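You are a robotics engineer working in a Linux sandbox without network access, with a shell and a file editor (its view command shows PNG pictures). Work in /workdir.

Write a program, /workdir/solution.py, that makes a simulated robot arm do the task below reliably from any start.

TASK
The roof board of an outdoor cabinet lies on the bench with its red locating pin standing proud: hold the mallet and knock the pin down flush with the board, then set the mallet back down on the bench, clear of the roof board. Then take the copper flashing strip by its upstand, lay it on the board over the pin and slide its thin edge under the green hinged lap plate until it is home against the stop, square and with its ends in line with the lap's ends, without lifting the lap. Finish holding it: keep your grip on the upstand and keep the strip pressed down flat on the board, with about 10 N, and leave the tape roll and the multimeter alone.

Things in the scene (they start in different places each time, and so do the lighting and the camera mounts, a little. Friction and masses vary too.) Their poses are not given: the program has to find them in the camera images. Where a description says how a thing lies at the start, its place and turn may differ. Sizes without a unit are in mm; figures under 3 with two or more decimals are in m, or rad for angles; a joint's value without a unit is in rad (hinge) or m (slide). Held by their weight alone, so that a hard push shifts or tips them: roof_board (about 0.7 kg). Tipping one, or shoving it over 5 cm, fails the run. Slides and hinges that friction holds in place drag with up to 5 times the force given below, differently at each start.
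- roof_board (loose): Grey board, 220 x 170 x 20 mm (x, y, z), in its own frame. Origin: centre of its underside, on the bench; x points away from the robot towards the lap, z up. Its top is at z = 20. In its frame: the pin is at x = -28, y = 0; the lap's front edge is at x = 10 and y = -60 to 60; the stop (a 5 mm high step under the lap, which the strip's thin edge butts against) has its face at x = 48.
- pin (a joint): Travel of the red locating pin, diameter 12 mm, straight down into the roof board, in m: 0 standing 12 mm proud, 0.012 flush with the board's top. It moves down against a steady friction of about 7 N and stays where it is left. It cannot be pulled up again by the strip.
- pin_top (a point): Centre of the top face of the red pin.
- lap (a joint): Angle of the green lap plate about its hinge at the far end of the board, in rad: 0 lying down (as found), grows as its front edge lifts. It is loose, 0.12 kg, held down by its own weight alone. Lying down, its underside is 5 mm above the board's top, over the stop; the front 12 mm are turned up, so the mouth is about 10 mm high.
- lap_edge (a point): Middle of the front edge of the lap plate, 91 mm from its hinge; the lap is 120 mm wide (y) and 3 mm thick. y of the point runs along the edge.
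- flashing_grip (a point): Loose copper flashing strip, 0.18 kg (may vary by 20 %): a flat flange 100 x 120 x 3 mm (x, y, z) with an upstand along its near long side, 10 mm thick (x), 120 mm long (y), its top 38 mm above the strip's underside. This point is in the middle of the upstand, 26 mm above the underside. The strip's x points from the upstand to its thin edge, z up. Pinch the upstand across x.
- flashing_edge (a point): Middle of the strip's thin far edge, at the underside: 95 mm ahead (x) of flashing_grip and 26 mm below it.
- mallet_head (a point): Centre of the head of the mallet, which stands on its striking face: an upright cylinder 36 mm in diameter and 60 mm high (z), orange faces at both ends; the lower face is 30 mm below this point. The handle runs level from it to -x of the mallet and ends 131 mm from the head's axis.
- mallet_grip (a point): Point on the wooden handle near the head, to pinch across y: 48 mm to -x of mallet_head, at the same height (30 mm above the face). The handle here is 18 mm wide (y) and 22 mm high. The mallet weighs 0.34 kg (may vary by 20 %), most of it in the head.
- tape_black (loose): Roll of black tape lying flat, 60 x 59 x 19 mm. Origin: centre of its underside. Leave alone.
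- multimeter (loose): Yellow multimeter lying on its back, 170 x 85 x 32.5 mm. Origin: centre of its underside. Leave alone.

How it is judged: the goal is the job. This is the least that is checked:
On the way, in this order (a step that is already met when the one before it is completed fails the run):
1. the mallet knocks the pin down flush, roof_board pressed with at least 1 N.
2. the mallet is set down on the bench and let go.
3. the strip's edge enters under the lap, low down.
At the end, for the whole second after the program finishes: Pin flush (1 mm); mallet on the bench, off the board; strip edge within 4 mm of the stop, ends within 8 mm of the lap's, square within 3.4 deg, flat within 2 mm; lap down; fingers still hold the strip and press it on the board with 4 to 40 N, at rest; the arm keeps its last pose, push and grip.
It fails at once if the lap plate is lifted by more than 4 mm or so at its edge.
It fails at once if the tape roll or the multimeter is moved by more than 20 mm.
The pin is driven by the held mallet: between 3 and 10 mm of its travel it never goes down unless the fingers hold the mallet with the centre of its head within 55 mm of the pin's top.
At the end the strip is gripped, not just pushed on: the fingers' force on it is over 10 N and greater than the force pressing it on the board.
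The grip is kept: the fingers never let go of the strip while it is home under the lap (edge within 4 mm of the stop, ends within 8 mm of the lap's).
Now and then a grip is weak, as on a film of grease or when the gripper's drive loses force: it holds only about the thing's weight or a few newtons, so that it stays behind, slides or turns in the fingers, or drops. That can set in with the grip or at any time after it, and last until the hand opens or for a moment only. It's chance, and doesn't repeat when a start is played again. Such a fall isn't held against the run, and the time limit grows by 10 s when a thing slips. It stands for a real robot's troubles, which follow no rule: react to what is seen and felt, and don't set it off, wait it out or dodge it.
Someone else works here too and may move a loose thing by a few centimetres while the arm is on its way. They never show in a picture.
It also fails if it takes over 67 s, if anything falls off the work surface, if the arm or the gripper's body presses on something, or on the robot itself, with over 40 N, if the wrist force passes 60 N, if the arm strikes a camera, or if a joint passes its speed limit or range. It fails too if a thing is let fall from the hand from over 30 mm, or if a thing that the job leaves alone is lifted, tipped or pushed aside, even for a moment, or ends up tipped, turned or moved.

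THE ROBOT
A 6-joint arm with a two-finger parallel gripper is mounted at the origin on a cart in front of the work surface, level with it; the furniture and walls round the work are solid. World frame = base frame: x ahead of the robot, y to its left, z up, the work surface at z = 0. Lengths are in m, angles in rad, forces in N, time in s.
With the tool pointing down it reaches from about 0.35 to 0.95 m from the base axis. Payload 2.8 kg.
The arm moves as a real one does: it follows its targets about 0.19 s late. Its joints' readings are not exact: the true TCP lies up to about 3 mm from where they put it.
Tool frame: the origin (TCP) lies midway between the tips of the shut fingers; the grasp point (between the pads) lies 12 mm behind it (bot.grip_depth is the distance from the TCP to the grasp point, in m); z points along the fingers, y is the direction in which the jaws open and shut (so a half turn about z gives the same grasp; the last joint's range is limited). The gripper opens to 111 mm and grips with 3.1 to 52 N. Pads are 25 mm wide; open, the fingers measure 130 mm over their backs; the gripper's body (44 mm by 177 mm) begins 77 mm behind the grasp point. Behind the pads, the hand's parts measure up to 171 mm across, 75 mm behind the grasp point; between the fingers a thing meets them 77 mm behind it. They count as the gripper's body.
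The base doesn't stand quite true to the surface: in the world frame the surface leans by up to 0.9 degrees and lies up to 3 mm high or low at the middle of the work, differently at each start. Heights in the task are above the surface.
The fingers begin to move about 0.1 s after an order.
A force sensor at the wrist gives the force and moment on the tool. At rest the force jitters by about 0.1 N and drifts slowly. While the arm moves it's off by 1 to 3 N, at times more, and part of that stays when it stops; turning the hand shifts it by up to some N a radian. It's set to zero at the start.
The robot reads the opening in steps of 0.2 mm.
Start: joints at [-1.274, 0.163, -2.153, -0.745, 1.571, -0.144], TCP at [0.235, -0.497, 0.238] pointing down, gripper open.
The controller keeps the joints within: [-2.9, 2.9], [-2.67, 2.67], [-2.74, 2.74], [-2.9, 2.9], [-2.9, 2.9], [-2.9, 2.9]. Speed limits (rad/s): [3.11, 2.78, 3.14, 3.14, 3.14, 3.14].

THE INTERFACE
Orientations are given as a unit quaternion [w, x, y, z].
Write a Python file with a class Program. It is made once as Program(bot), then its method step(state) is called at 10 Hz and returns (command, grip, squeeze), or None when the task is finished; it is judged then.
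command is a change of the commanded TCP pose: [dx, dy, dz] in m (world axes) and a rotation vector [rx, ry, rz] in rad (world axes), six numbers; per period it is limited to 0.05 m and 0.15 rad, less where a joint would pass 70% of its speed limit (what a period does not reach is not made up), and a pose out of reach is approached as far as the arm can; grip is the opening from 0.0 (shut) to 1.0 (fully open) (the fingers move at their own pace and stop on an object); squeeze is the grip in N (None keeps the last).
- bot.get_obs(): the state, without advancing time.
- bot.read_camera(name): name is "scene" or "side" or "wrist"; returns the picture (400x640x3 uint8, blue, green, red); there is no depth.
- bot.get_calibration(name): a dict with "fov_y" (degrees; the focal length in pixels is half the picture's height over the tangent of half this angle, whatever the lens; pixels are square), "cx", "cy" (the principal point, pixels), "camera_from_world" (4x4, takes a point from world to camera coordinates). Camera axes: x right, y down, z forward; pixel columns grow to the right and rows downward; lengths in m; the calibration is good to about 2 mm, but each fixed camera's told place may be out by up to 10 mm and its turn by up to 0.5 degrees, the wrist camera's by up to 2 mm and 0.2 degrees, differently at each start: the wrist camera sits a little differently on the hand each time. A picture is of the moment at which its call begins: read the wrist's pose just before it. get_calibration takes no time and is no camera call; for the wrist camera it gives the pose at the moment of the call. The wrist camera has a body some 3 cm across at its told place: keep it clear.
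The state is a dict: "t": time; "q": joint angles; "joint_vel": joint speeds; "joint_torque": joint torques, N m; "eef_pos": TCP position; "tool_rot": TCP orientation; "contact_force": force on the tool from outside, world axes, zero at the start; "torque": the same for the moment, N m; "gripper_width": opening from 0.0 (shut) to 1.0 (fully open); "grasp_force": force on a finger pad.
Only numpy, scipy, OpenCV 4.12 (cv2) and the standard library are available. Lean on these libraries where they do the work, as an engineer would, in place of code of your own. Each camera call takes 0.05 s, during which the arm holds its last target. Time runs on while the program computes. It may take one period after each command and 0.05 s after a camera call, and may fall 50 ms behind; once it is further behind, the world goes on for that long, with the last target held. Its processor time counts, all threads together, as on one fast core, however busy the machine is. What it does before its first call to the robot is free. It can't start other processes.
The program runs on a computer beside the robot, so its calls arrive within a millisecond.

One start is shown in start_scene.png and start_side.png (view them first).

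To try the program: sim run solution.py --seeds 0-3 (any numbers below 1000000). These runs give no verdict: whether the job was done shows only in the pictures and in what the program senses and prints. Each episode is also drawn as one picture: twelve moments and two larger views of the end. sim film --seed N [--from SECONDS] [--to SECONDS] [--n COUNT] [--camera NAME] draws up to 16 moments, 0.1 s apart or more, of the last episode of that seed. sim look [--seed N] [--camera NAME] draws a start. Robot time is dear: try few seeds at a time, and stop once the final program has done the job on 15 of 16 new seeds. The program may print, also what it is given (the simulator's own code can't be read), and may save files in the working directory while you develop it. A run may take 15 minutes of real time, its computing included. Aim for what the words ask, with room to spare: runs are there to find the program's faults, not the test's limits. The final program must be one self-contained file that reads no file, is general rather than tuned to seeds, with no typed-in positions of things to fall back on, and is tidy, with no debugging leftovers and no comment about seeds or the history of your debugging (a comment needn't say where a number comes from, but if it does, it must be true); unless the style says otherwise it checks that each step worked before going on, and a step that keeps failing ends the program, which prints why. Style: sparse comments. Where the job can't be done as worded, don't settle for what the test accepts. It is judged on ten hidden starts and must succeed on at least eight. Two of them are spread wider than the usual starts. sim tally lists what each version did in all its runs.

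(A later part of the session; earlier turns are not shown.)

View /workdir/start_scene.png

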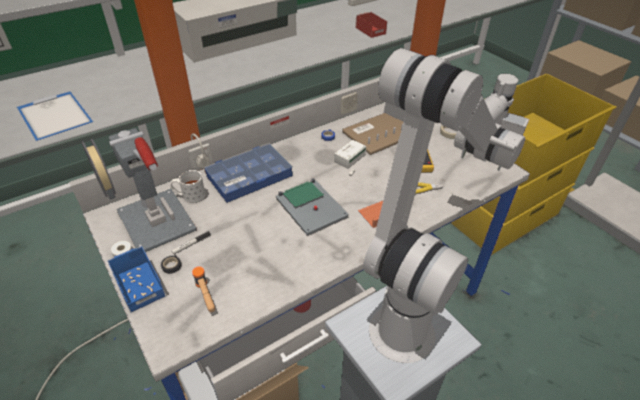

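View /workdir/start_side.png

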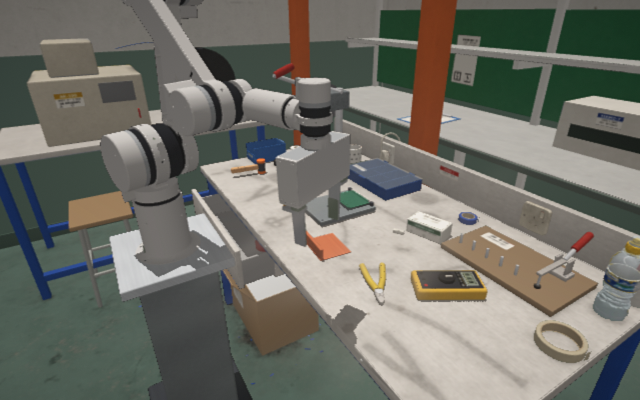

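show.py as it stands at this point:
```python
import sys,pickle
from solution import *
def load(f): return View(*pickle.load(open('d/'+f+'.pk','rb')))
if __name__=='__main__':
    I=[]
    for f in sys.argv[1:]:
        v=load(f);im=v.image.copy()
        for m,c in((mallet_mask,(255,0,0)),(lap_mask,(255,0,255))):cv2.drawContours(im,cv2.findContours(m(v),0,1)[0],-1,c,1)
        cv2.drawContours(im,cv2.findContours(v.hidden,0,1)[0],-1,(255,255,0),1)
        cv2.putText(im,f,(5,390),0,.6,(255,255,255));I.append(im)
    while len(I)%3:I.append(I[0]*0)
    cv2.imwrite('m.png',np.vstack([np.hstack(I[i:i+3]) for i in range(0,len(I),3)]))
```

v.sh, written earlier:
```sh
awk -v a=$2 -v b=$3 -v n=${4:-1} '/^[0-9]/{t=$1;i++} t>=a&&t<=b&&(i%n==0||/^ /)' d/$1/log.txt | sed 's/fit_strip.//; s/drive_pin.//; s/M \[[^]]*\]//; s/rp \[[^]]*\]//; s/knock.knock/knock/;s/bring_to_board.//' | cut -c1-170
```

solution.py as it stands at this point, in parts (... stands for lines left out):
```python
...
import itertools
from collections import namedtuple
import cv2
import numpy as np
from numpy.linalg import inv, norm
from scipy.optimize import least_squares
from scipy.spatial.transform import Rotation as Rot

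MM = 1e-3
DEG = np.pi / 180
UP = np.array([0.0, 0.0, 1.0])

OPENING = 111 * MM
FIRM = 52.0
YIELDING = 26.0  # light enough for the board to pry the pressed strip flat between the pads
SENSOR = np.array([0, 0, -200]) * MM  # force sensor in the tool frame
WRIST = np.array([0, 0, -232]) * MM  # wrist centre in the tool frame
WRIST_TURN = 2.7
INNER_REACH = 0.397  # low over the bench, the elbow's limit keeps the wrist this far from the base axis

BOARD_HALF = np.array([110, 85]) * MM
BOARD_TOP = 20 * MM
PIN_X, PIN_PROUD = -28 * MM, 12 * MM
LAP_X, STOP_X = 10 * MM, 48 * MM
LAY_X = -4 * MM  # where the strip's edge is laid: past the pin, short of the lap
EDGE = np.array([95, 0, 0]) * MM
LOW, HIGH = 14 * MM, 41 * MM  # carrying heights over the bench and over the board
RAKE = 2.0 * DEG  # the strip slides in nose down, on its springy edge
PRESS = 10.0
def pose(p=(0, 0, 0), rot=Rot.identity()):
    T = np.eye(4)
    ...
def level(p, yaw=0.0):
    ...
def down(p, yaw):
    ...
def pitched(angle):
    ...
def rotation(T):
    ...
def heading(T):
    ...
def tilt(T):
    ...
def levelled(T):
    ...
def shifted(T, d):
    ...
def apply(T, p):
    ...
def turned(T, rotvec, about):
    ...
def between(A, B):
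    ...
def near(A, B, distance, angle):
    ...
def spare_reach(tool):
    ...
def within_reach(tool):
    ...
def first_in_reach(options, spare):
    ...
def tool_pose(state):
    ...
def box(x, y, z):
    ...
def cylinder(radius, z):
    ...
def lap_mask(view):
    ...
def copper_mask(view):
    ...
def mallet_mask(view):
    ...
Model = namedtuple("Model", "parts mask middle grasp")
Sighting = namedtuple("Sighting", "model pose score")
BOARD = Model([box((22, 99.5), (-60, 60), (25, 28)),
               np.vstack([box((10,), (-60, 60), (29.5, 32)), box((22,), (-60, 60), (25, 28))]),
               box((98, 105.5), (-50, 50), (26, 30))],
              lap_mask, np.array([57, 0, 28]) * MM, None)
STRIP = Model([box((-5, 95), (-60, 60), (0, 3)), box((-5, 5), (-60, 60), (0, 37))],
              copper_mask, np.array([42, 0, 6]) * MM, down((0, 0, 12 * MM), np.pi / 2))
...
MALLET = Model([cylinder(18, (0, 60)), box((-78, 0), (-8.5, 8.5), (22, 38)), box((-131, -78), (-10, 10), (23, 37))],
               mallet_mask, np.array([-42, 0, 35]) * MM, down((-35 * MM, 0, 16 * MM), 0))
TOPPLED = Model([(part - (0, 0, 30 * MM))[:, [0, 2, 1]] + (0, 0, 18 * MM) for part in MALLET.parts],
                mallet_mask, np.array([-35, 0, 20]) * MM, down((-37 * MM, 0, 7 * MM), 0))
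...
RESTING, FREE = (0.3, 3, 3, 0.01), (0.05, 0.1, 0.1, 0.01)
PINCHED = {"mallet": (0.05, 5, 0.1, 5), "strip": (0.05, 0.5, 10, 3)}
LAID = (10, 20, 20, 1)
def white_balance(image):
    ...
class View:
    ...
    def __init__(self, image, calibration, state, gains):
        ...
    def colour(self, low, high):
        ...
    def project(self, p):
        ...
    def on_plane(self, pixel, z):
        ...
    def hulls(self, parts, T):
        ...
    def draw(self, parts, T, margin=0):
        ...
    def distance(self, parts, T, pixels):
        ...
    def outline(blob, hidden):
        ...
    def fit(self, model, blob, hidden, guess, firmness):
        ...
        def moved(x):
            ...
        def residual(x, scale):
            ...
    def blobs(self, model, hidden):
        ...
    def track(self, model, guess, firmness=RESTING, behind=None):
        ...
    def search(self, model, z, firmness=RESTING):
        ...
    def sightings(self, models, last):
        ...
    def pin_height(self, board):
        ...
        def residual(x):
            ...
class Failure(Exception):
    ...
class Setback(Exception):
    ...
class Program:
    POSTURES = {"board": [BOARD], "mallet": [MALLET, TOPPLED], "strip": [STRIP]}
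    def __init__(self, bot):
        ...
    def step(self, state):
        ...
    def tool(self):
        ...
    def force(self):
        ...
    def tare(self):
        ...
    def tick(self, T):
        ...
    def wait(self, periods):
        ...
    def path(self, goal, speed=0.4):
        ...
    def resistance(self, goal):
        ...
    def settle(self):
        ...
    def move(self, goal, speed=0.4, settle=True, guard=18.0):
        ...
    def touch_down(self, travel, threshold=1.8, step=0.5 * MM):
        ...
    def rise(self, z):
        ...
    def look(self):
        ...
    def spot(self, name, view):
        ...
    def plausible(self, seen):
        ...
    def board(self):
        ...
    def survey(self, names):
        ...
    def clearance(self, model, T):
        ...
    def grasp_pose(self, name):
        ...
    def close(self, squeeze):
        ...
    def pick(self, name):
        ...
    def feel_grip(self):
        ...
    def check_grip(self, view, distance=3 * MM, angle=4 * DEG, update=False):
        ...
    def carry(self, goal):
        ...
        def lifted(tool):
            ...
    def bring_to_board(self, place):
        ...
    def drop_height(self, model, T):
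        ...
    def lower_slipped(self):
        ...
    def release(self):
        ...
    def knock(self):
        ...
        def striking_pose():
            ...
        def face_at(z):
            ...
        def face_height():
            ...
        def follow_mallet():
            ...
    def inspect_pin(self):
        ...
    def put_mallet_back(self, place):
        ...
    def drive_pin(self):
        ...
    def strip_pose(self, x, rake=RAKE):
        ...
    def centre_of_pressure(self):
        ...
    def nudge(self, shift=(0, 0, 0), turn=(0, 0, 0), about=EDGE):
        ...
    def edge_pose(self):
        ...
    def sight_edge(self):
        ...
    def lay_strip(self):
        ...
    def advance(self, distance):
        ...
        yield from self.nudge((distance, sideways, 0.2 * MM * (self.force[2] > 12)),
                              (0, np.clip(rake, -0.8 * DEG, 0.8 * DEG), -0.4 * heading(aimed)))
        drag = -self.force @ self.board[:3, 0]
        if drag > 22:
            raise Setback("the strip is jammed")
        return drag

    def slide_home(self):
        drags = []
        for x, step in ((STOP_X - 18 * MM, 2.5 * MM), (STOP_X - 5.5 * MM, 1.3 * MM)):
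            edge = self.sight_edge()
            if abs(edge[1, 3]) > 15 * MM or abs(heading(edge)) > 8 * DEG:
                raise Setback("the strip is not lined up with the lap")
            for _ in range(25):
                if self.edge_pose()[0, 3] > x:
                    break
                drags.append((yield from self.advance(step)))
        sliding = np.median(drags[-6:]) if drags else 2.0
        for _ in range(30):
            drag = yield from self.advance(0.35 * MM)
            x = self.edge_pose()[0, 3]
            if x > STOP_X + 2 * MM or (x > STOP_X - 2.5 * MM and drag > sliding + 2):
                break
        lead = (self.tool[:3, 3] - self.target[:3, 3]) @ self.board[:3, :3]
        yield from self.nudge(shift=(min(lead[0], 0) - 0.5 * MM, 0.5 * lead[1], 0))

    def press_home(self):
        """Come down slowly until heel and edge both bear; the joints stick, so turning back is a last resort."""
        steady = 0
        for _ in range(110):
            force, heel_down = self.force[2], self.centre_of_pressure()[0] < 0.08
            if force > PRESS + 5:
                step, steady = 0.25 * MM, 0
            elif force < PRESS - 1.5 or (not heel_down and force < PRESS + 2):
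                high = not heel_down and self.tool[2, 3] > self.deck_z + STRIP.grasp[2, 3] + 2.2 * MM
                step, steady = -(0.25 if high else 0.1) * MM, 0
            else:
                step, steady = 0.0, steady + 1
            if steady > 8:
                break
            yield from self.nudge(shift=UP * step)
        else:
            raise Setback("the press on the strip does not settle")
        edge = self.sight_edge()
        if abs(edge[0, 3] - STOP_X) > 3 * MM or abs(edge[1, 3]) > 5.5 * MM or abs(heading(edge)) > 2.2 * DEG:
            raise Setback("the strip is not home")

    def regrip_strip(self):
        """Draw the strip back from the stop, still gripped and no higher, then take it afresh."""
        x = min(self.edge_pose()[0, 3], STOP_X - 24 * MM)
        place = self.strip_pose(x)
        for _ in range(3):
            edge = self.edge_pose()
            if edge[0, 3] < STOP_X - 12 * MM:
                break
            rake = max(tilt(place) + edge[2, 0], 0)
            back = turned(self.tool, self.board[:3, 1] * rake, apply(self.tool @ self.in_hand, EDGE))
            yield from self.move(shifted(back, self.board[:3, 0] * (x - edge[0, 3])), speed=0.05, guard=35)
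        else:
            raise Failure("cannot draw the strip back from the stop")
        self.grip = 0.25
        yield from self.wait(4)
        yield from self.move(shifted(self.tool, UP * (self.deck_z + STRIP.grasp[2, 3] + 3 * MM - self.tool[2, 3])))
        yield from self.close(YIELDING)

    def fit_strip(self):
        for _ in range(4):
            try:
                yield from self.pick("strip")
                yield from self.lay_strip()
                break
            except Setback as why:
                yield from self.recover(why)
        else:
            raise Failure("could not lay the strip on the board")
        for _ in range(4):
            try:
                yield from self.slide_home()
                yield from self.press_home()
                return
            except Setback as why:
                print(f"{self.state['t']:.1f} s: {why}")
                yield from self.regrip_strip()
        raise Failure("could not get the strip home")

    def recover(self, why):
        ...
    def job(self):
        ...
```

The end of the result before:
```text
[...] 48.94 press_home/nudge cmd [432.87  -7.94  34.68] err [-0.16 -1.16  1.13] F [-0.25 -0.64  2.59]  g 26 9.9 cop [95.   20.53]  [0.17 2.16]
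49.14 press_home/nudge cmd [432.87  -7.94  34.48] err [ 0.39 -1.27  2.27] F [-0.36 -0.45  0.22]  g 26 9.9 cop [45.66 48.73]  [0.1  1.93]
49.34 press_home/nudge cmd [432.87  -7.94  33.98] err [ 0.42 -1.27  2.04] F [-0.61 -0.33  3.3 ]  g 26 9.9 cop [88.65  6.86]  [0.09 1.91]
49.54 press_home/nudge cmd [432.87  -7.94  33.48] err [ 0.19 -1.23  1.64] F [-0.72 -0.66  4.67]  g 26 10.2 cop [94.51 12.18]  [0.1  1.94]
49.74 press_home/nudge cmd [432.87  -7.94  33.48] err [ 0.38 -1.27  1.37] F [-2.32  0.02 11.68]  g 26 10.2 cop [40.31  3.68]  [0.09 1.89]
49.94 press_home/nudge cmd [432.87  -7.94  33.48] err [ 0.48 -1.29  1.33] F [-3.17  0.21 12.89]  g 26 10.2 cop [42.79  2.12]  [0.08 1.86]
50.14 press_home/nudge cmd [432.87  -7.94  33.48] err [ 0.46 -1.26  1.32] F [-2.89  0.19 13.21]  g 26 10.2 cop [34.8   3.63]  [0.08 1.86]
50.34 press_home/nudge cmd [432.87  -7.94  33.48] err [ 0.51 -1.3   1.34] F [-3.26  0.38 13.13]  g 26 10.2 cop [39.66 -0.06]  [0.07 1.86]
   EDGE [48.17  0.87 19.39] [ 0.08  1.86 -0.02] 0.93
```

```bash
cd /workdir; cat > e7.py <<'E'
exec(open('ed.py').read())
rep("YIELDING = 26.0  # light enough for the board to pry the pressed strip flat between the pads\n",
"YIELDING, LIGHT = 26.0, 17.0  # light enough for the board to pry the pressed strip flat between the pads\n")
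sub("    def press_home","    def regrip_strip",'''    def lower_heel(self):
        self.squeeze = LIGHT
        yield from self.wait(2)
        for _ in range(110):
            if self.force[2] > 11 or (self.force[2] > 6 and self.centre_of_pressure()[0] < 0.07):
                break
            high = self.tool[2, 3] > self.deck_z + STRIP.grasp[2, 3] + 2 * MM
            yield from self.nudge(shift=-UP * (0.22 if high else 0.12) * MM)
        yield from self.nudge(shift=UP * 0.5 * MM)
        yield from self.wait(3)

    def ease_up(self, enough):
        for _ in range(30):
            if enough():
                break
            yield from self.nudge(shift=UP * 0.25 * MM)
        yield from self.nudge(shift=UP * (self.tool[2, 3] - self.target[2, 3]))

    def press_home(self):
        """The joints stick too much to meter the press, so it is trimmed with the squeeze, which loads the edge."""
        for _ in range(3):
            yield from self.lower_heel()
            if self.force[2] > PRESS + 2.5:
                yield from self.ease_up(lambda: self.force[2] < PRESS + 2.5)
            for _ in range(5):
                self.squeeze = np.clip(self.squeeze + 3.5 * (PRESS - self.force[2]), YIELDING, FIRM)
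                yield from self.wait(2)
            if abs(self.force[2] - PRESS) < 3 or PRESS < self.force[2] < PRESS + 5:
                break
        edge = self.sight_edge()
        self.feel_grip()
        if not PRESS - 4 < self.force[2] < PRESS + 7:
            raise Setback("the press on the strip does not settle")
        if abs(edge[0, 3] - STOP_X) > 3 * MM or abs(edge[1, 3]) > 5.5 * MM or abs(heading(edge)) > 2.2 * DEG:
            raise Setback("the strip is not home")

''')
rep('''STRIP.grasp[2, 3] + 3 * MM - self.tool[2, 3])))
        yield from self.close(YIELDING)
''','''STRIP.grasp[2, 3] - self.tool[2, 3])))
        yield from self.close(YIELDING)
        clear = self.tool[2, 3] + 1.5 * MM
        yield from self.ease_up(lambda: self.tool[2, 3] > clear)
''')
open('solution.py','w').write(s)
s=open('dev.py').read()
s+='''
Logged=Program
if 'INJECT' in globals():
  class Program(Logged):
    """INJECT = {tag: [(stack substring, delay, duration, squeeze, fake the pad force)]}"""
    def step(s,st):
        if not hasattr(s,'plan'): s.plan=list(INJECT.get(s.tag[2:],[]));s.t0=None;s.weak=None
        if s.weak and s.weak[4] and st['grasp_force']>.5: st=dict(st,grasp_force=s.squeeze)
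        r=super().step(st)
        if r is None: return r
        k=stack(s.script)
        if s.plan and not s.weak and s.t0 is None and s.plan[0][0] in k: s.t0=st['t']+s.plan[0][1]
        if s.t0 is not None and not s.weak and st['t']>=s.t0: s.weak=s.plan.pop(0);print('INJECT %.1f'%st['t'],s.weak)
        if s.weak and (st['t']>s.t0+s.weak[2] or r[1]>.05): s.weak=s.t0=None
        return (r[0],r[1],s.weak[3]) if s.weak else r
'''
open('dev.py','w').write(s)
E
python3 e7.py
cat > inj.py <<'E'
INJECT={'r2235':[('pick/close',0,99,3.1,True)],
'r2015':[('bring_to_board/carry',.7,99,3.1,True),('lay_strip/bring_to_board/carry',.9,99,3.1,True)],
'r7347':[('bring_to_board/carry',0,20,20,True),('slide_home',1.0,99,3.1,True)],
'r8829':[('knock/knock/touch_down',1.6,99,3.1,True),('press_home',0.5,99,3.1,False)]}
E
cat solution.py inj.py dev.py > run.py; sim run run.py --seeds 3-5;  sim run run.py --seeds 8
```

```text
seed 3: ran (48.5 s)
  peaks (forces smoothed over 0.04 s; joint_speed as a share of its limit): {'wrist_N': 20.01, 'joint_speed': 0.61}; upsets: ['mallet was moved 25 mm at 3.4 s']
  printed:
    d/r2235
    INJECT 6.6 ('pick/close', 0, 99, 3.1, True)
    7.8 s: the mallet slipped in the fingers
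    knocked t 21.4 flush-vision -1.8 force 21.0 proud 0.06
    pin seen 0.00 at 22.9
    Done: pin flush, mallet on the bench, strip home and pressed
    end t 46.0
    edge [47.69 -0.27 15.7 ] [-0.48  1.98  0.08] F [-9.98  1.9   9.99] -> [-10.11   1.79   9.58] cop [93.92  4.07] grasp 47
seed 4: ran (39.65 s)
  peaks (forces smoothed over 0.04 s; joint_speed as a share of its limit): {'wrist_N': 20.58, 'joint_speed': 0.61}
  printed:
    d/r7347
    INJECT 7.0 ('bring_to_board/carry', 0, 20, 20, True)
    knocked t 14.1 flush-vision 0.2 force 20.3 proud 0.17
    pin seen 0.00 at 15.6
    INJECT 31.5 ('slide_home', 1.0, 99, 3.1, True)
    Done: pin flush, mallet on the bench, strip home and pressed
    end t 37.1
    edge [48.35  2.28 17.06] [-0.91  1.86  0.08] F [-5.93  1.1   7.55] -> [-6.06  0.94  7.49] cop [23.44 -6.67] grasp 52
seed 5: ran (65.08 s, 2.33 s of it while the program computed)
  peaks (forces smoothed over 0.04 s; joint_speed as a share of its limit): {'wrist_N': 22.62, 'joint_speed': 0.52}
  printed:
    d/r8829
    7.7 s: the mallet slipped in the fingers
    INJECT 17.8 ('knock/knock/touch_down', 1.6, 99, 3.1, True)
    18.9 s: the mallet slipped in the fingers
    knocked t 33.7 flush-vision -1.3 force 22.6 proud -0.27
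    pin seen 0.00 at 35.2
    INJECT 54.1 ('press_home', 0.5, 99, 3.1, False)
    54.2 s: the grip on the strip gave way
    Done: pin flush, mallet on the bench, strip home and pressed
    end t 62.6
    edge [47.7  -2.42 17.32] [0.28 2.1  0.11] F [-8.88  0.89  9.92] -> [-9.03  0.63  9.92] cop [74.47 -9.3 ] grasp 36
seed 3 drawn, picture: /workdir/pics/film_26_3.png
seed 4 drawn, picture: /workdir/pics/film_26_4.png
seed 5 drawn, picture: /workdir/pics/film_26_5.png
3 run
seed 8: ran (28.73 s, 3.78 s of it while the program computed)
  peaks (forces smoothed over 0.04 s; joint_speed as a share of its limit): {'wrist_N': 13.85, 'joint_speed': 0.4}; upsets: ['mallet was moved 16 mm at 3.9 s']
  printed:
    d/r2015
    INJECT 8.9 ('bring_to_board/carry', 0.7, 99, 3.1, True)
    9.3 s: the mallet slipped in the fingers
    Giving up: cannot get the fingers round the mallet
    end t 25.6
seed 8 drawn, picture: /workdir/pics/film_27_8.png
1 run
```

```bash
cd /workdir; sh v.sh r2015 8.3 26 3 | cut -c1-140; python3 show.py $(ls d/r2015/*.pk | awk -F/ '$3+0>9.2{sub(".pk","",$3);print $2"/"$3}' | head -9)
```

View /workdir/m.png

```bash
cd /workdir; grep -B1 -e LOST -e SPOT d/r8829/log.txt | cut -c1-130 | grep -v '^--' | head -50; sh v.sh r7347 31.4 37.2 3
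```

```text
8.50 knock/carry cmd [ 454.83 -177.02   40.35] err [  5.31 -32.84 -11.1 ] F [ 0.27 -0.38 -4.29]  g 52 17.7 proud 12.00
   HELD 0.97 [-0.04 -0.02 -0.05] [0.01 0.08 0.01] world [ 491.82 -197.14   11.41] [0.24 1.46 8.95]
8.85 knock/carry cmd [439.99 -97.54  55.42] err [ 12.   -69.86 -10.54] F [ 0.99 -0.43 -5.46]  g 52 17.7 proud 12.00
   HELD 0.97 [-0.06  0.02 -0.09] [0.01 0.04 0.01] world [ 484.45 -141.3    38.3 ] [-0.21  0.48  8.11]
9.20 knock/carry cmd [426.97 -27.85  55.06] err [ 14.2  -62.3    5.33] F [-1.89 -4.52  4.79]  g 52 27.6 proud 12.00
   LOST 0.58 [ -1.97 -12.9   -8.33] [ 18.53  -3.92 -26.59]
9.55 recover cmd [437.34 -67.25  61.14] err [-6.1  22.63 -2.03] F [-2.21  2.79  0.67]  g 52 25.0
9.97 recover/lower_slipped/touch_down cmd [437.34 -67.25  59.54] err [-0.25  0.37  2.11] F [-0.75 -0.47 -0.68]  g 52 22.6
10.27 recover/lower_slipped/touch_down cmd [437.34 -67.25  57.14] err [ 0.14 -0.3   4.23] F [-1.19  0.05  0.24]  g 52 22.3
10.57 recover/lower_slipped/touch_down cmd [437.34 -67.25  54.74] err [-0.13 -0.39  2.72] F [-1.88 -0.32  1.07]  g 52 22.6
10.87 recover/lower_slipped/touch_down cmd [437.34 -67.25  52.34] err [ 0.07 -0.47  2.86] F [-1.49 -0.62  0.72]  g 52 22.3
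11.17 recover/lower_slipped/touch_down cmd [437.34 -67.25  49.94] err [ 0.07 -0.46  2.79] F [-1.28 -0.21  0.58]  g 52 22.1
11.47 recover/lower_slipped/touch_down cmd [437.34 -67.25  47.54] err [ 0.14 -0.45  2.85] F [-1.58 -0.2   0.62]  g 52 21.9
11.77 recover/lower_slipped/touch_down cmd [437.34 -67.25  45.14] err [ 0.11 -0.46  2.83] F [-1.5  -0.15  0.85]  g 52 21.4
12.07 recover/lower_slipped/touch_down cmd [437.34 -67.25  42.74] err [ 0.2  -0.47  2.88] F [-0.59 -0.51 -0.33]  g 0 3.5
12.37 recover/release cmd [437.34 -67.25  41.94] err [ 0.99 -0.71  2.25] F [-4.16  0.45 14.37]  g 7 0.4
12.67 pick/rise/move cmd [437.34 -67.25  46.26] err [ 1.53 -1.25 -2.54] F [-0.75  0.54  1.33]  g 1 32.1
12.97 pick/rise/move cmd [437.34 -67.25  95.34] err [ -0.64  -0.53 -48.24] F [-0.07 -0.67 -1.75]  g 0 50.0
13.27 pick/rise/move cmd [437.34 -67.25 129.3 ] err [  0.64  -0.97 -32.28] F [-0.17  0.61 -0.12]  g 0 50.0
13.57 pick/move cmd [442.18 -97.95 129.3 ] err [-4.09 27.84 -0.76] F [-0.86 -0.29  0.21]  g 0 50.0
13.87 pick/move cmd [ 449.18 -142.33  129.3 ] err [-6.06 39.03 -0.45] F [-0.99 -0.3   0.73]  g 0 50.0
14.17 pick/move cmd [ 449.8  -146.24  129.3 ] err [-0.01  4.56  2.23] F [-0.94 -0.51 -0.28]  g 0 50.0
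   SPOT mallet False
15.12 pick/survey/move cmd [ 449.81 -137.86  143.66] err [  0.18  -8.82 -13.54] F [-0.32 -0.17 -0.04]  g 0 50.0
15.42 pick/survey/move cmd [449.86 -99.05 210.2 ] err [ -2.68 -39.56 -65.12] F [ 0.29 -0.02 -1.1 ]  g 0 18.3
15.72 pick/survey/move cmd [449.93 -47.19 299.1 ] err [ -0.84 -52.78 -85.02] F [ 1.13 -0.48 -0.06]  g 0 0.4
16.02 pick/survey/move cmd [449.99  -8.38 365.64] err [  1.02 -41.75 -62.82] F [-0.59 -1.4  -1.27]  g 0 0.4
16.32 pick/survey/move cmd [450.   0. 380.] err [  0.6  -13.32 -15.29] F [-1.02 -0.91 -0.06]  g 0 0.4
   SPOT mallet True 0.91 [469.14 -80.17  11.35] [21.51 -0.08 -4.46] TOPPLED
16.62 pick/move cmd [449.74  -1.16 375.83] err [ 0.34 -1.19  2.5 ] F [-0.76  0.2  -0.18]  g 0 0.4
17.40 pick/move cmd [446.12 -17.25 317.98] err [ 4.35 17.58 59.39] F [0.34 1.82 1.45]  g 0 19.9
17.70 pick/move cmd [439.94 -44.74 219.1 ] err [ 7.72 26.91 95.6 ] F [-0.49  2.07  0.88]  g 0 49.3
18.00 pick/move cmd [434.3  -69.81 128.93] err [ 9.05 23.69 88.33] F [-1.67 -0.18  0.14]  g 0 50.0
18.30 pick/move cmd [432.04 -79.85  92.81] err [ 4.44 10.   36.37] F [ 0.2  -1.03  0.77]  g 0 50.0
18.60 pick/move cmd [432.04 -79.85  92.81] err [0.99 1.18 2.9 ] F [-0.4  -0.03 -0.41]  g 0 50.0
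   SPOT mallet True 0.91 [468.02 -82.1   15.39] [-0.01  0.06 -3.21] TOPPLED
18.95 pick/move cmd [431.71 -79.91  94.39] err [ 1.21 -0.32  0.44] F [-1.15 -0.01 -0.54]  g 0 50.0
19.25 pick/move cmd [431.08 -80.03  97.39] err [ 0.24 -5.11 -1.67] F [-0.96  0.62 -0.26]  g 0 50.0
19.55 pick/move cmd [431.08 -80.03  97.39] err [-0.59 -2.07 -0.58] F [-0.06 -0.35 -0.84]  g 0 50.0
   SPOT mallet True 0.71 [468.63 -84.42  19.  ] [-0.16  0.02 -1.68] TOPPLED
19.85 pick/move cmd [431.11 -80.25  92.61] err [ 0.19 -1.25  5.86] F [-0.75  0.06 -0.07]  g 0 50.0
20.77 pick/move cmd [431.5  -82.5   43.85] err [ 1.78  1.22 46.8 ] F [-1.28  0.09  0.7 ]  g 0 50.0
21.07 pick/move cmd [431.65 -83.33  26.  ] err [-2.46  3.62 15.18] F [-2.21  1.02 -0.16]  g 0 50.0
21.37 pick/move/settle cmd [431.65 -83.33  26.  ] err [-2.24  3.42 -0.07] F [-1.87  0.3  -0.1 ]  g 0 50.0
   SPOT mallet True 0.87 [464.47 -86.6   18.15] [-10.7   11.81  -2.12] TOPPLED
22.27 pick/rise/move cmd [431.65 -83.33  57.66] err [  0.58  -0.64 -29.92] F [-0.98 -0.16 -0.2 ]  g 0 50.0
22.57 pick/rise/move cmd [431.65 -83.33 103.42] err [  3.94  -1.99 -42.04] F [ 0.11  0.48 -0.6 ]  g 0 50.0
22.87 pick/move cmd [430.69 -83.67 107.45] err [ 3.13 -1.42 -3.34] F [-0.56  0.   -0.81]  g 0 50.0
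23.17 pick/move cmd [429.73 -84.01 107.45] err [-0.21 -5.29 -2.13] F [-1.51 -0.6  -0.05]  g 0 50.0
23.47 pick/move/settle cmd [429.73 -84.01 107.45] err [-0.31 -3.43 -0.47] F [-0.76 -0.35 -0.23]  g 0 50.0
   SPOT mallet True 0.76 [459.21 -90.13  17.31] [-19.54  27.54  -5.33] TOPPLED
24.54 pick/rise/move cmd [429.73 -84.01 115.27] err [ 0.03 -0.41 -7.17] F [-1.   -0.6  -0.26]  g 0 50.0
24.84 pick/move cmd [429.77 -84.68 115.27] err [-0.   -0.35  0.21] F [-1.85 -0.68  0.9 ]  g 0 50.0
25.14 pick/move cmd [429.8  -85.04 115.27] err [ 2.94 -0.95  5.15] F [-0.18 -0.07 -1.4 ]  g 0 50.0
25.44 pick/move/settle cmd [429.8  -85.04 115.27] err [ 1.83 -0.53  4.24] F [-0.07 -0.37 -0.24]  g 0 50.0
   SPOT mallet True 0.75 [464.97 -80.24  16.59] [12.47 11.72 -5.93] TOPPLED
```

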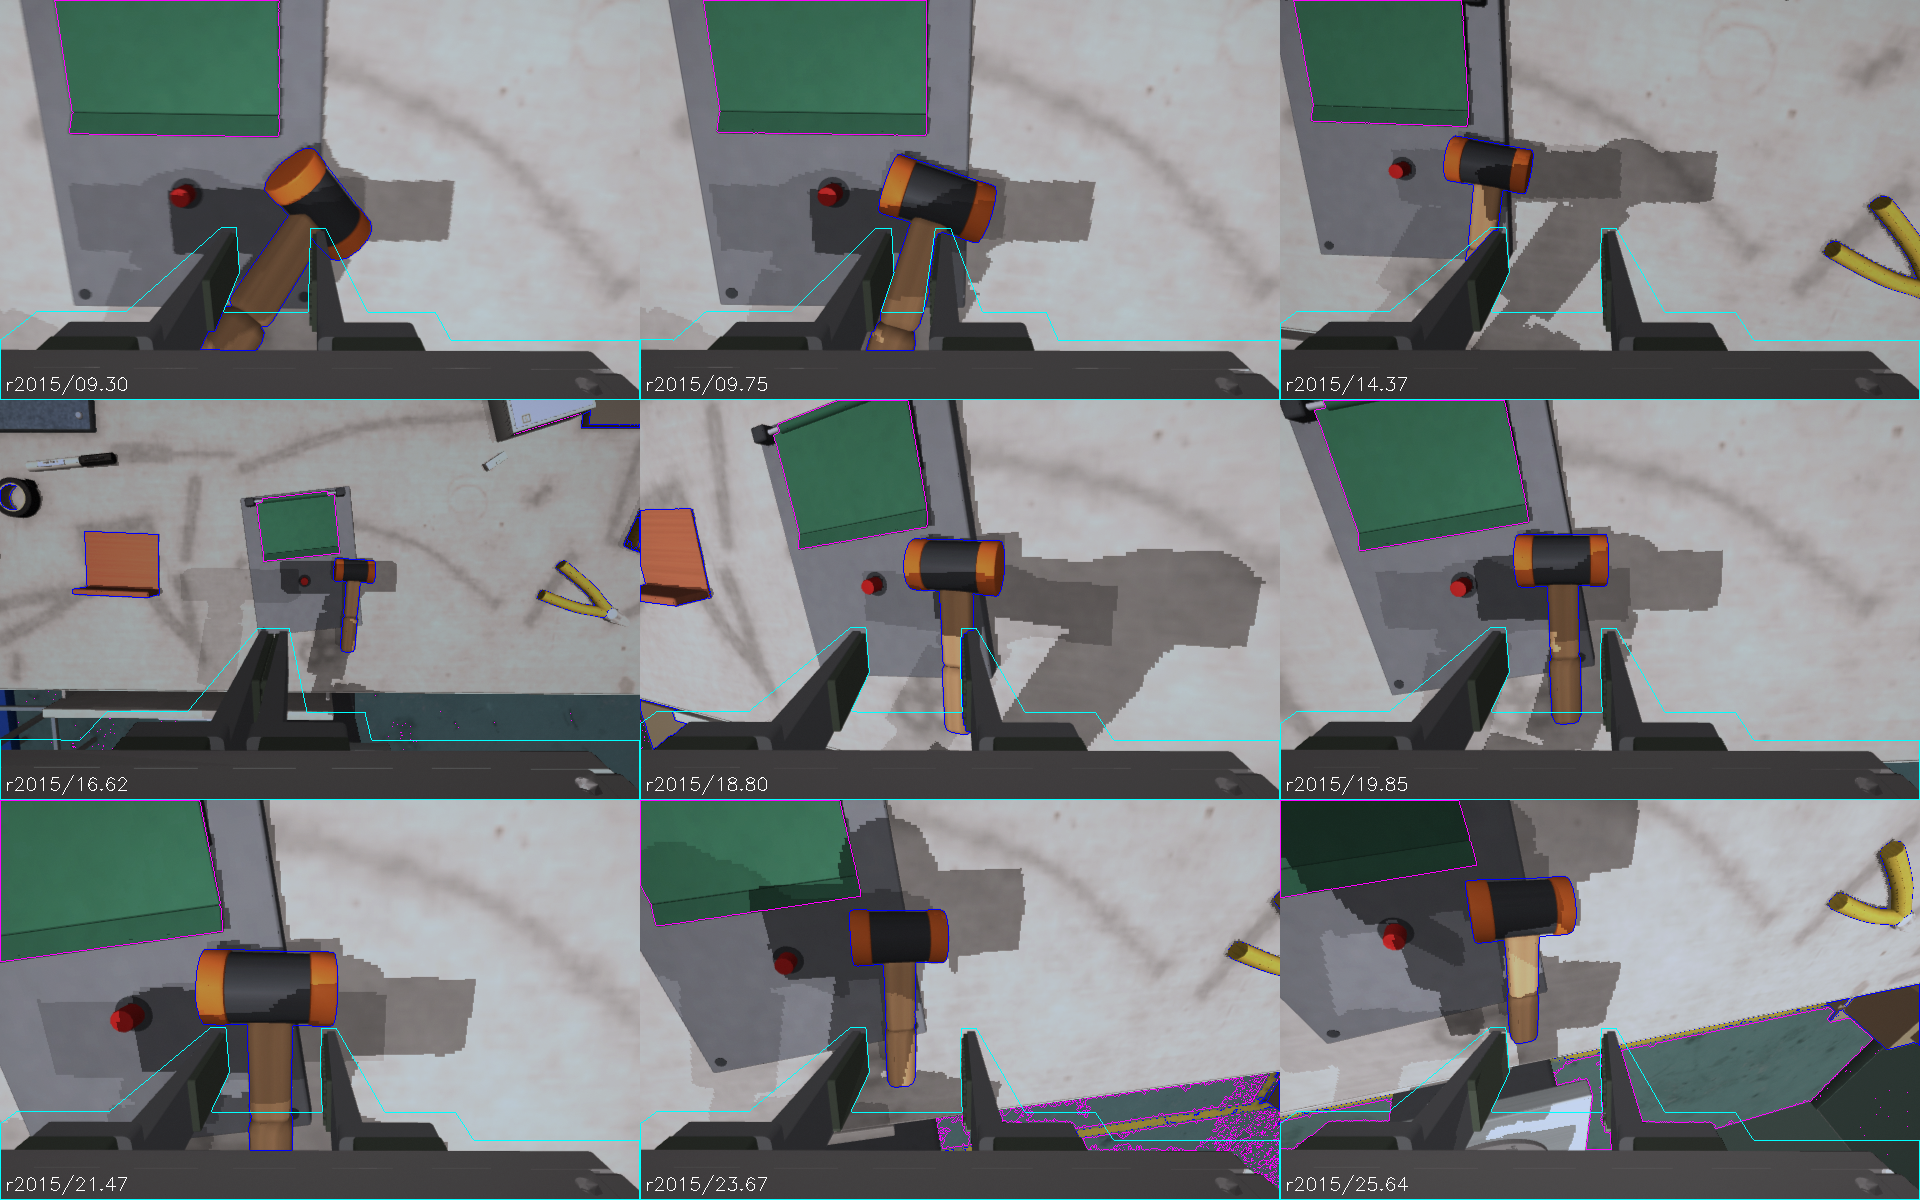

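```text
2.40 survey/move cmd [450.   0. 380.] err [-1.62 -1.38  0.11] F [-0.33 -1.15  0.32] M [-0.03  0.1   0.01] g 0 0.4
   SPOT board True 0.96 [570.95 -58.36  -3.16] [-0.    0.03 -5.41] 
   SPOT mallet True 0.89 [ 502.76 -370.29   -4.41] [ -0.    -0.02 -15.78] 
   SPOT strip True 0.95 [368.44 370.42  -1.8 ] [  0.     0.03 -19.31] 
4.84 drive_pin/pick/move cmd [ 469.08 -360.77   86.59] err [-1.23  2.71 -0.19] F [-0.74  0.34 -0.24] M [-0.01  0.    0.01] g 0 50.
   SPOT mallet True 0.95 [ 502.46 -368.7    -7.54] [  0.07   0.13 -15.96] 
5.89 drive_pin/pick/move cmd [ 468.81 -359.07    8.46] err [-1.25 -0.07  0.24] F [-0.19 -0.31  0.1 ] M [-0.01  0.    0.01] g 0 50.
   SPOT mallet True 0.95 [ 502.33 -368.1    -8.12] [  0.22   0.19 -16.02] 
7.59 drive_pin/pick/move cmd [ 468.69 -358.44   21.88] err [ 1.13 -1.53  0.56] F [ 0.25 -0.85 -3.75] M [-0.01  0.11  0.  ] g 52 17
   LOST 0.96 [-9.47 -0.12 -8.22] [-0.08 12.53 -0.45]
10.15 drive_pin/pick/move/settle cmd [ 463.63 -359.17   96.82] err [-1.29  0.3   0.05] F [ 0.42 -0.19  0.  ] M [-0.1  -0.2  -0.01]
   SPOT mallet True 0.92 [ 493.52 -367.21   -7.54] [ 0.09  0.16 -9.44] 
11.10 drive_pin/pick/move/settle cmd [ 458.99 -361.47   83.46] err [3.65 0.09 4.05] F [ 0.35  0.15 -0.07] M [-0.02 -0.01 -0.  ] g 
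   SPOT mallet True 0.95 [ 493.93 -366.88   -7.57] [ 0.09  0.12 -9.52] 
12.15 drive_pin/pick/move cmd [ 459.41 -361.09    8.43] err [-2.76  1.95 -1.  ] F [ 0.14 -0.27  0.75] M [-0.03  0.    0.01] g 0 50
   SPOT mallet True 0.95 [ 493.78 -366.31   -8.06] [ 0.24  0.2  -9.55] 
   HELD 0.95 [-0.03  0.08  0.11] [0.08 0.11 0.04] world [549.97 -57.18  39.24] [ 0.12 -0.45 -5.35]
   SPOT board True 0.98 [569.85 -56.84  -2.51] [ 0.    0.03 -5.3 ] 
18.85 drive_pin/knock/knock cmd [514.5  -50.31  37.47] err [-1.27 -0.12 -0.48] F [-2.83  0.24  5.8 ] M [-0.01  0.42 -0.01] g 52 17
   LOST 0.97 [0.24 0.02 6.12] [ 0.12 -6.71 -0.16]
22.80 drive_pin/pick/move/settle cmd [513.11 -51.98 107.81] err [2.28 0.36 2.56] F [ 2.29  0.2  -7.57] M [ 0.01 -0.28  0.01] g 0 5
   SPOT mallet True 0.67 [527.89 -54.9   22.78] [  3.66 -16.71  -4.49] 
24.42 drive_pin/pick/move/settle cmd [489.82 -52.94 103.01] err [ 0.02 -0.4  -0.36] F [ 2.46 -0.06 -7.98] M [-0.03 -0.2   0.01] g 
   SPOT mallet True 0.93 [529.09 -54.45  20.01] [ -2.38 -19.67  11.38] 
25.71 drive_pin/pick/move/settle cmd [491.37 -61.36  98.28] err [ 0.26 -0.4   1.25] F [ 2.68  0.32 -7.22] M [-0.01 -0.15 -0.01] g 
   SPOT mallet True 0.95 [529.13 -54.43  22.98] [ -1.27 -18.42  10.7 ] 
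27.18 drive_pin/pick/move/settle cmd [491.46 -61.19  27.09] err [-1.56  0.19  0.53] F [ 2.36 -0.06 -7.29] M [-0.03 -0.16 -0.  ] g 
   SPOT mallet True 0.96 [529.19 -54.18  23.46] [ -1.16 -18.08  10.94] 
   HELD 0.94 [ 0.04 -0.02  0.51] [0.11 0.09 0.05] world [547.57 -56.9   38.01] [ 0.19 -0.29 -5.45]
   SPOT board True 0.98 [569.95 -56.86  -2.47] [-0.    0.04 -5.33] 
38.98 drive_pin/put_mallet_back/release cmd [ 461.92 -364.43    8.85] err [ 0.44 -0.43 -0.05] F [-0.55  0.45  3.46] M [-0.03 -0.11
   SPOT mallet True 0.95 [ 497.54 -371.62   -7.64] [ 0.25  0.27 -9.  ] 
43.03 fit_strip/pick/move cmd [368.44 370.42  85.2 ] err [-0.01 -2.09  0.69] F [0.34 0.51 3.77] M [-0.03 -0.13  0.02] g 0 50.0
   SPOT strip True 0.97 [368.29 370.66   1.89] [  0.06  -0.03 -19.77] 
44.08 fit_strip/pick/move/settle cmd [368.29 370.66  13.89] err [-0.58 -0.94  0.26] F [-0.42 -0.15  4.01] M [-0.01 -0.13  0.02] g 
   SPOT strip True 0.97 [367.97 370.47   2.56] [  0.14   0.03 -19.48] 
   HELD 0.97 [0.   0.1  0.06] [ 0.05 -0.    0.01] world [470.64 -46.67  38.74] [ 0.18  2.02 -5.36]
   SPOT board True 0.97 [570.93 -54.1   -2.97] [ 0.01  0.25 -5.39] 
31.60 slide_home/advance/nudge cmd [522.71   8.59  30.5 ] err [-7.38  1.32  0.06] F [-0.66  0.65  2.66]  g 26 10.4 cop [ 50.46 -34.39]  [-0.91  2.11]
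31.90 slide_home/advance/nudge cmd [530.08   7.19  30.5 ] err [-6.92  1.68  0.39] F [-0.24  0.47  0.15]  g 26 10.4 cop [ 50.81 -35.26]  [-0.91  2.03]
   EDGE [31.61  0.5  17.35] [-0.92  2.   -0.07] 0.87
32.25 slide_home/advance/nudge cmd [534.99   5.6   30.51] err [-3.52  2.12  0.55] F [-0.15  0.39  0.67]  g 26 10.2 cop [ 37.4  -25.57]  [-0.91  1.99]
32.55 slide_home/advance/nudge cmd [538.82   4.86  30.51] err [-3.43  0.69  0.64] F [-0.77  0.47  0.72]  g 26 10.2 cop [ 95.   -12.14]  [-0.91  1.99]
32.85 slide_home/advance/nudge cmd [541.92   5.49  30.51] err [-2.67 -1.07  0.59] F [-0.78  0.72  1.01]  g 26 10.2 cop [ 95.   -47.08]  [-0.9   1.99]
33.15 slide_home/advance/nudge cmd [543.14   6.41  30.51] err [-1.07 -2.4   0.61] F [-0.33  0.54  0.88]  g 26 10.2 cop [ 47.58 -51.57]  [-0.9   1.99]
33.45 slide_home/advance/nudge cmd [544.38   7.45  30.51] err [-1.01 -3.63  0.64] F [-0.19  0.53  0.9 ]  g 26 10.2 cop [ 42.11 -29.78]  [-0.91  1.99]
33.75 slide_home/advance/nudge cmd [545.4    7.19  30.51] err [-0.81 -0.88  0.63] F [-0.04  0.54  1.11]  g 26 10.2 cop [ 38.51 -60.  ]  [-0.92  1.99]
34.05 press_home/lower_heel cmd [544.44   6.86  30.51] err [0.46 0.1  0.28] F [-3.8   0.84  1.97]  g 26 10.4 cop [ 70.68 -60.  ]  [-0.92  2.07]
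34.35 press_home/lower_heel/nudge cmd [544.44   6.86  30.27] err [0.44 0.07 0.47] F [-3.91  0.57  1.98]  g 17 10.4 cop [ 87.57 -28.37]  [-0.92  2.07]
34.65 press_home/lower_heel/nudge cmd [544.44   6.86  29.91] err [0.47 0.09 0.86] F [-3.77  0.75  1.92]  g 17 10.4 cop [ 70.38 -53.36]  [-0.92  2.07]
34.95 press_home/lower_heel/nudge cmd [544.44   6.86  29.55] err [0.93 0.02 1.4 ] F [-4.28  1.    2.06]  g 17 10.2 cop [ 53.11 -42.04]  [-0.91  1.95]
35.25 press_home/lower_heel/nudge cmd [544.44   6.86  29.19] err [0.81 0.06 1.09] F [-5.26  1.12  2.39]  g 17 10.4 cop [ 47.76 -34.49]  [-0.91  1.96]
35.55 press_home/lower_heel/nudge cmd [544.44   6.86  28.83] err [ 0.99 -0.    1.34] F [-6.02  1.2   5.3 ]  g 17 10.8 cop [ 32.81 -16.81]  [-0.91  1.92]
35.85 press_home/lower_heel cmd [544.44   6.86  29.21] err [ 1.2  -0.    0.93] F [-5.78  0.81  7.54]  g 17 11.3 cop [16.31 -6.74]  [-0.91  1.86]
36.15 press_home cmd [544.44   6.86  29.21] err [ 1.19 -0.01  0.9 ] F [-6.02  1.28  7.61]  g 17 11.3 cop [ 23.54 -18.86]  [-0.91  1.86]
36.45 press_home cmd [544.44   6.86  29.21] err [ 1.19 -0.04  0.9 ] F [-6.01  1.26  7.42]  g 33 11.3 cop [ 20.98 -16.35]  [-0.91  1.86]
36.75 press_home cmd [544.44   6.86  29.21] err [1.16 0.01 0.88] F [-6.18  1.07  7.47]  g 42 11.3 cop [ 26.41 -11.47]  [-0.91  1.87]
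37.05 press_home cmd [544.44   6.86  29.21] err [ 1.19 -0.03  0.92] F [-6.05  1.    7.63]  g 52 11.3 cop [22.75 -9.34]  [-0.91  1.86]
   EDGE [48.44  2.25 16.89] [-0.91  1.86  0.09] 0.9
```

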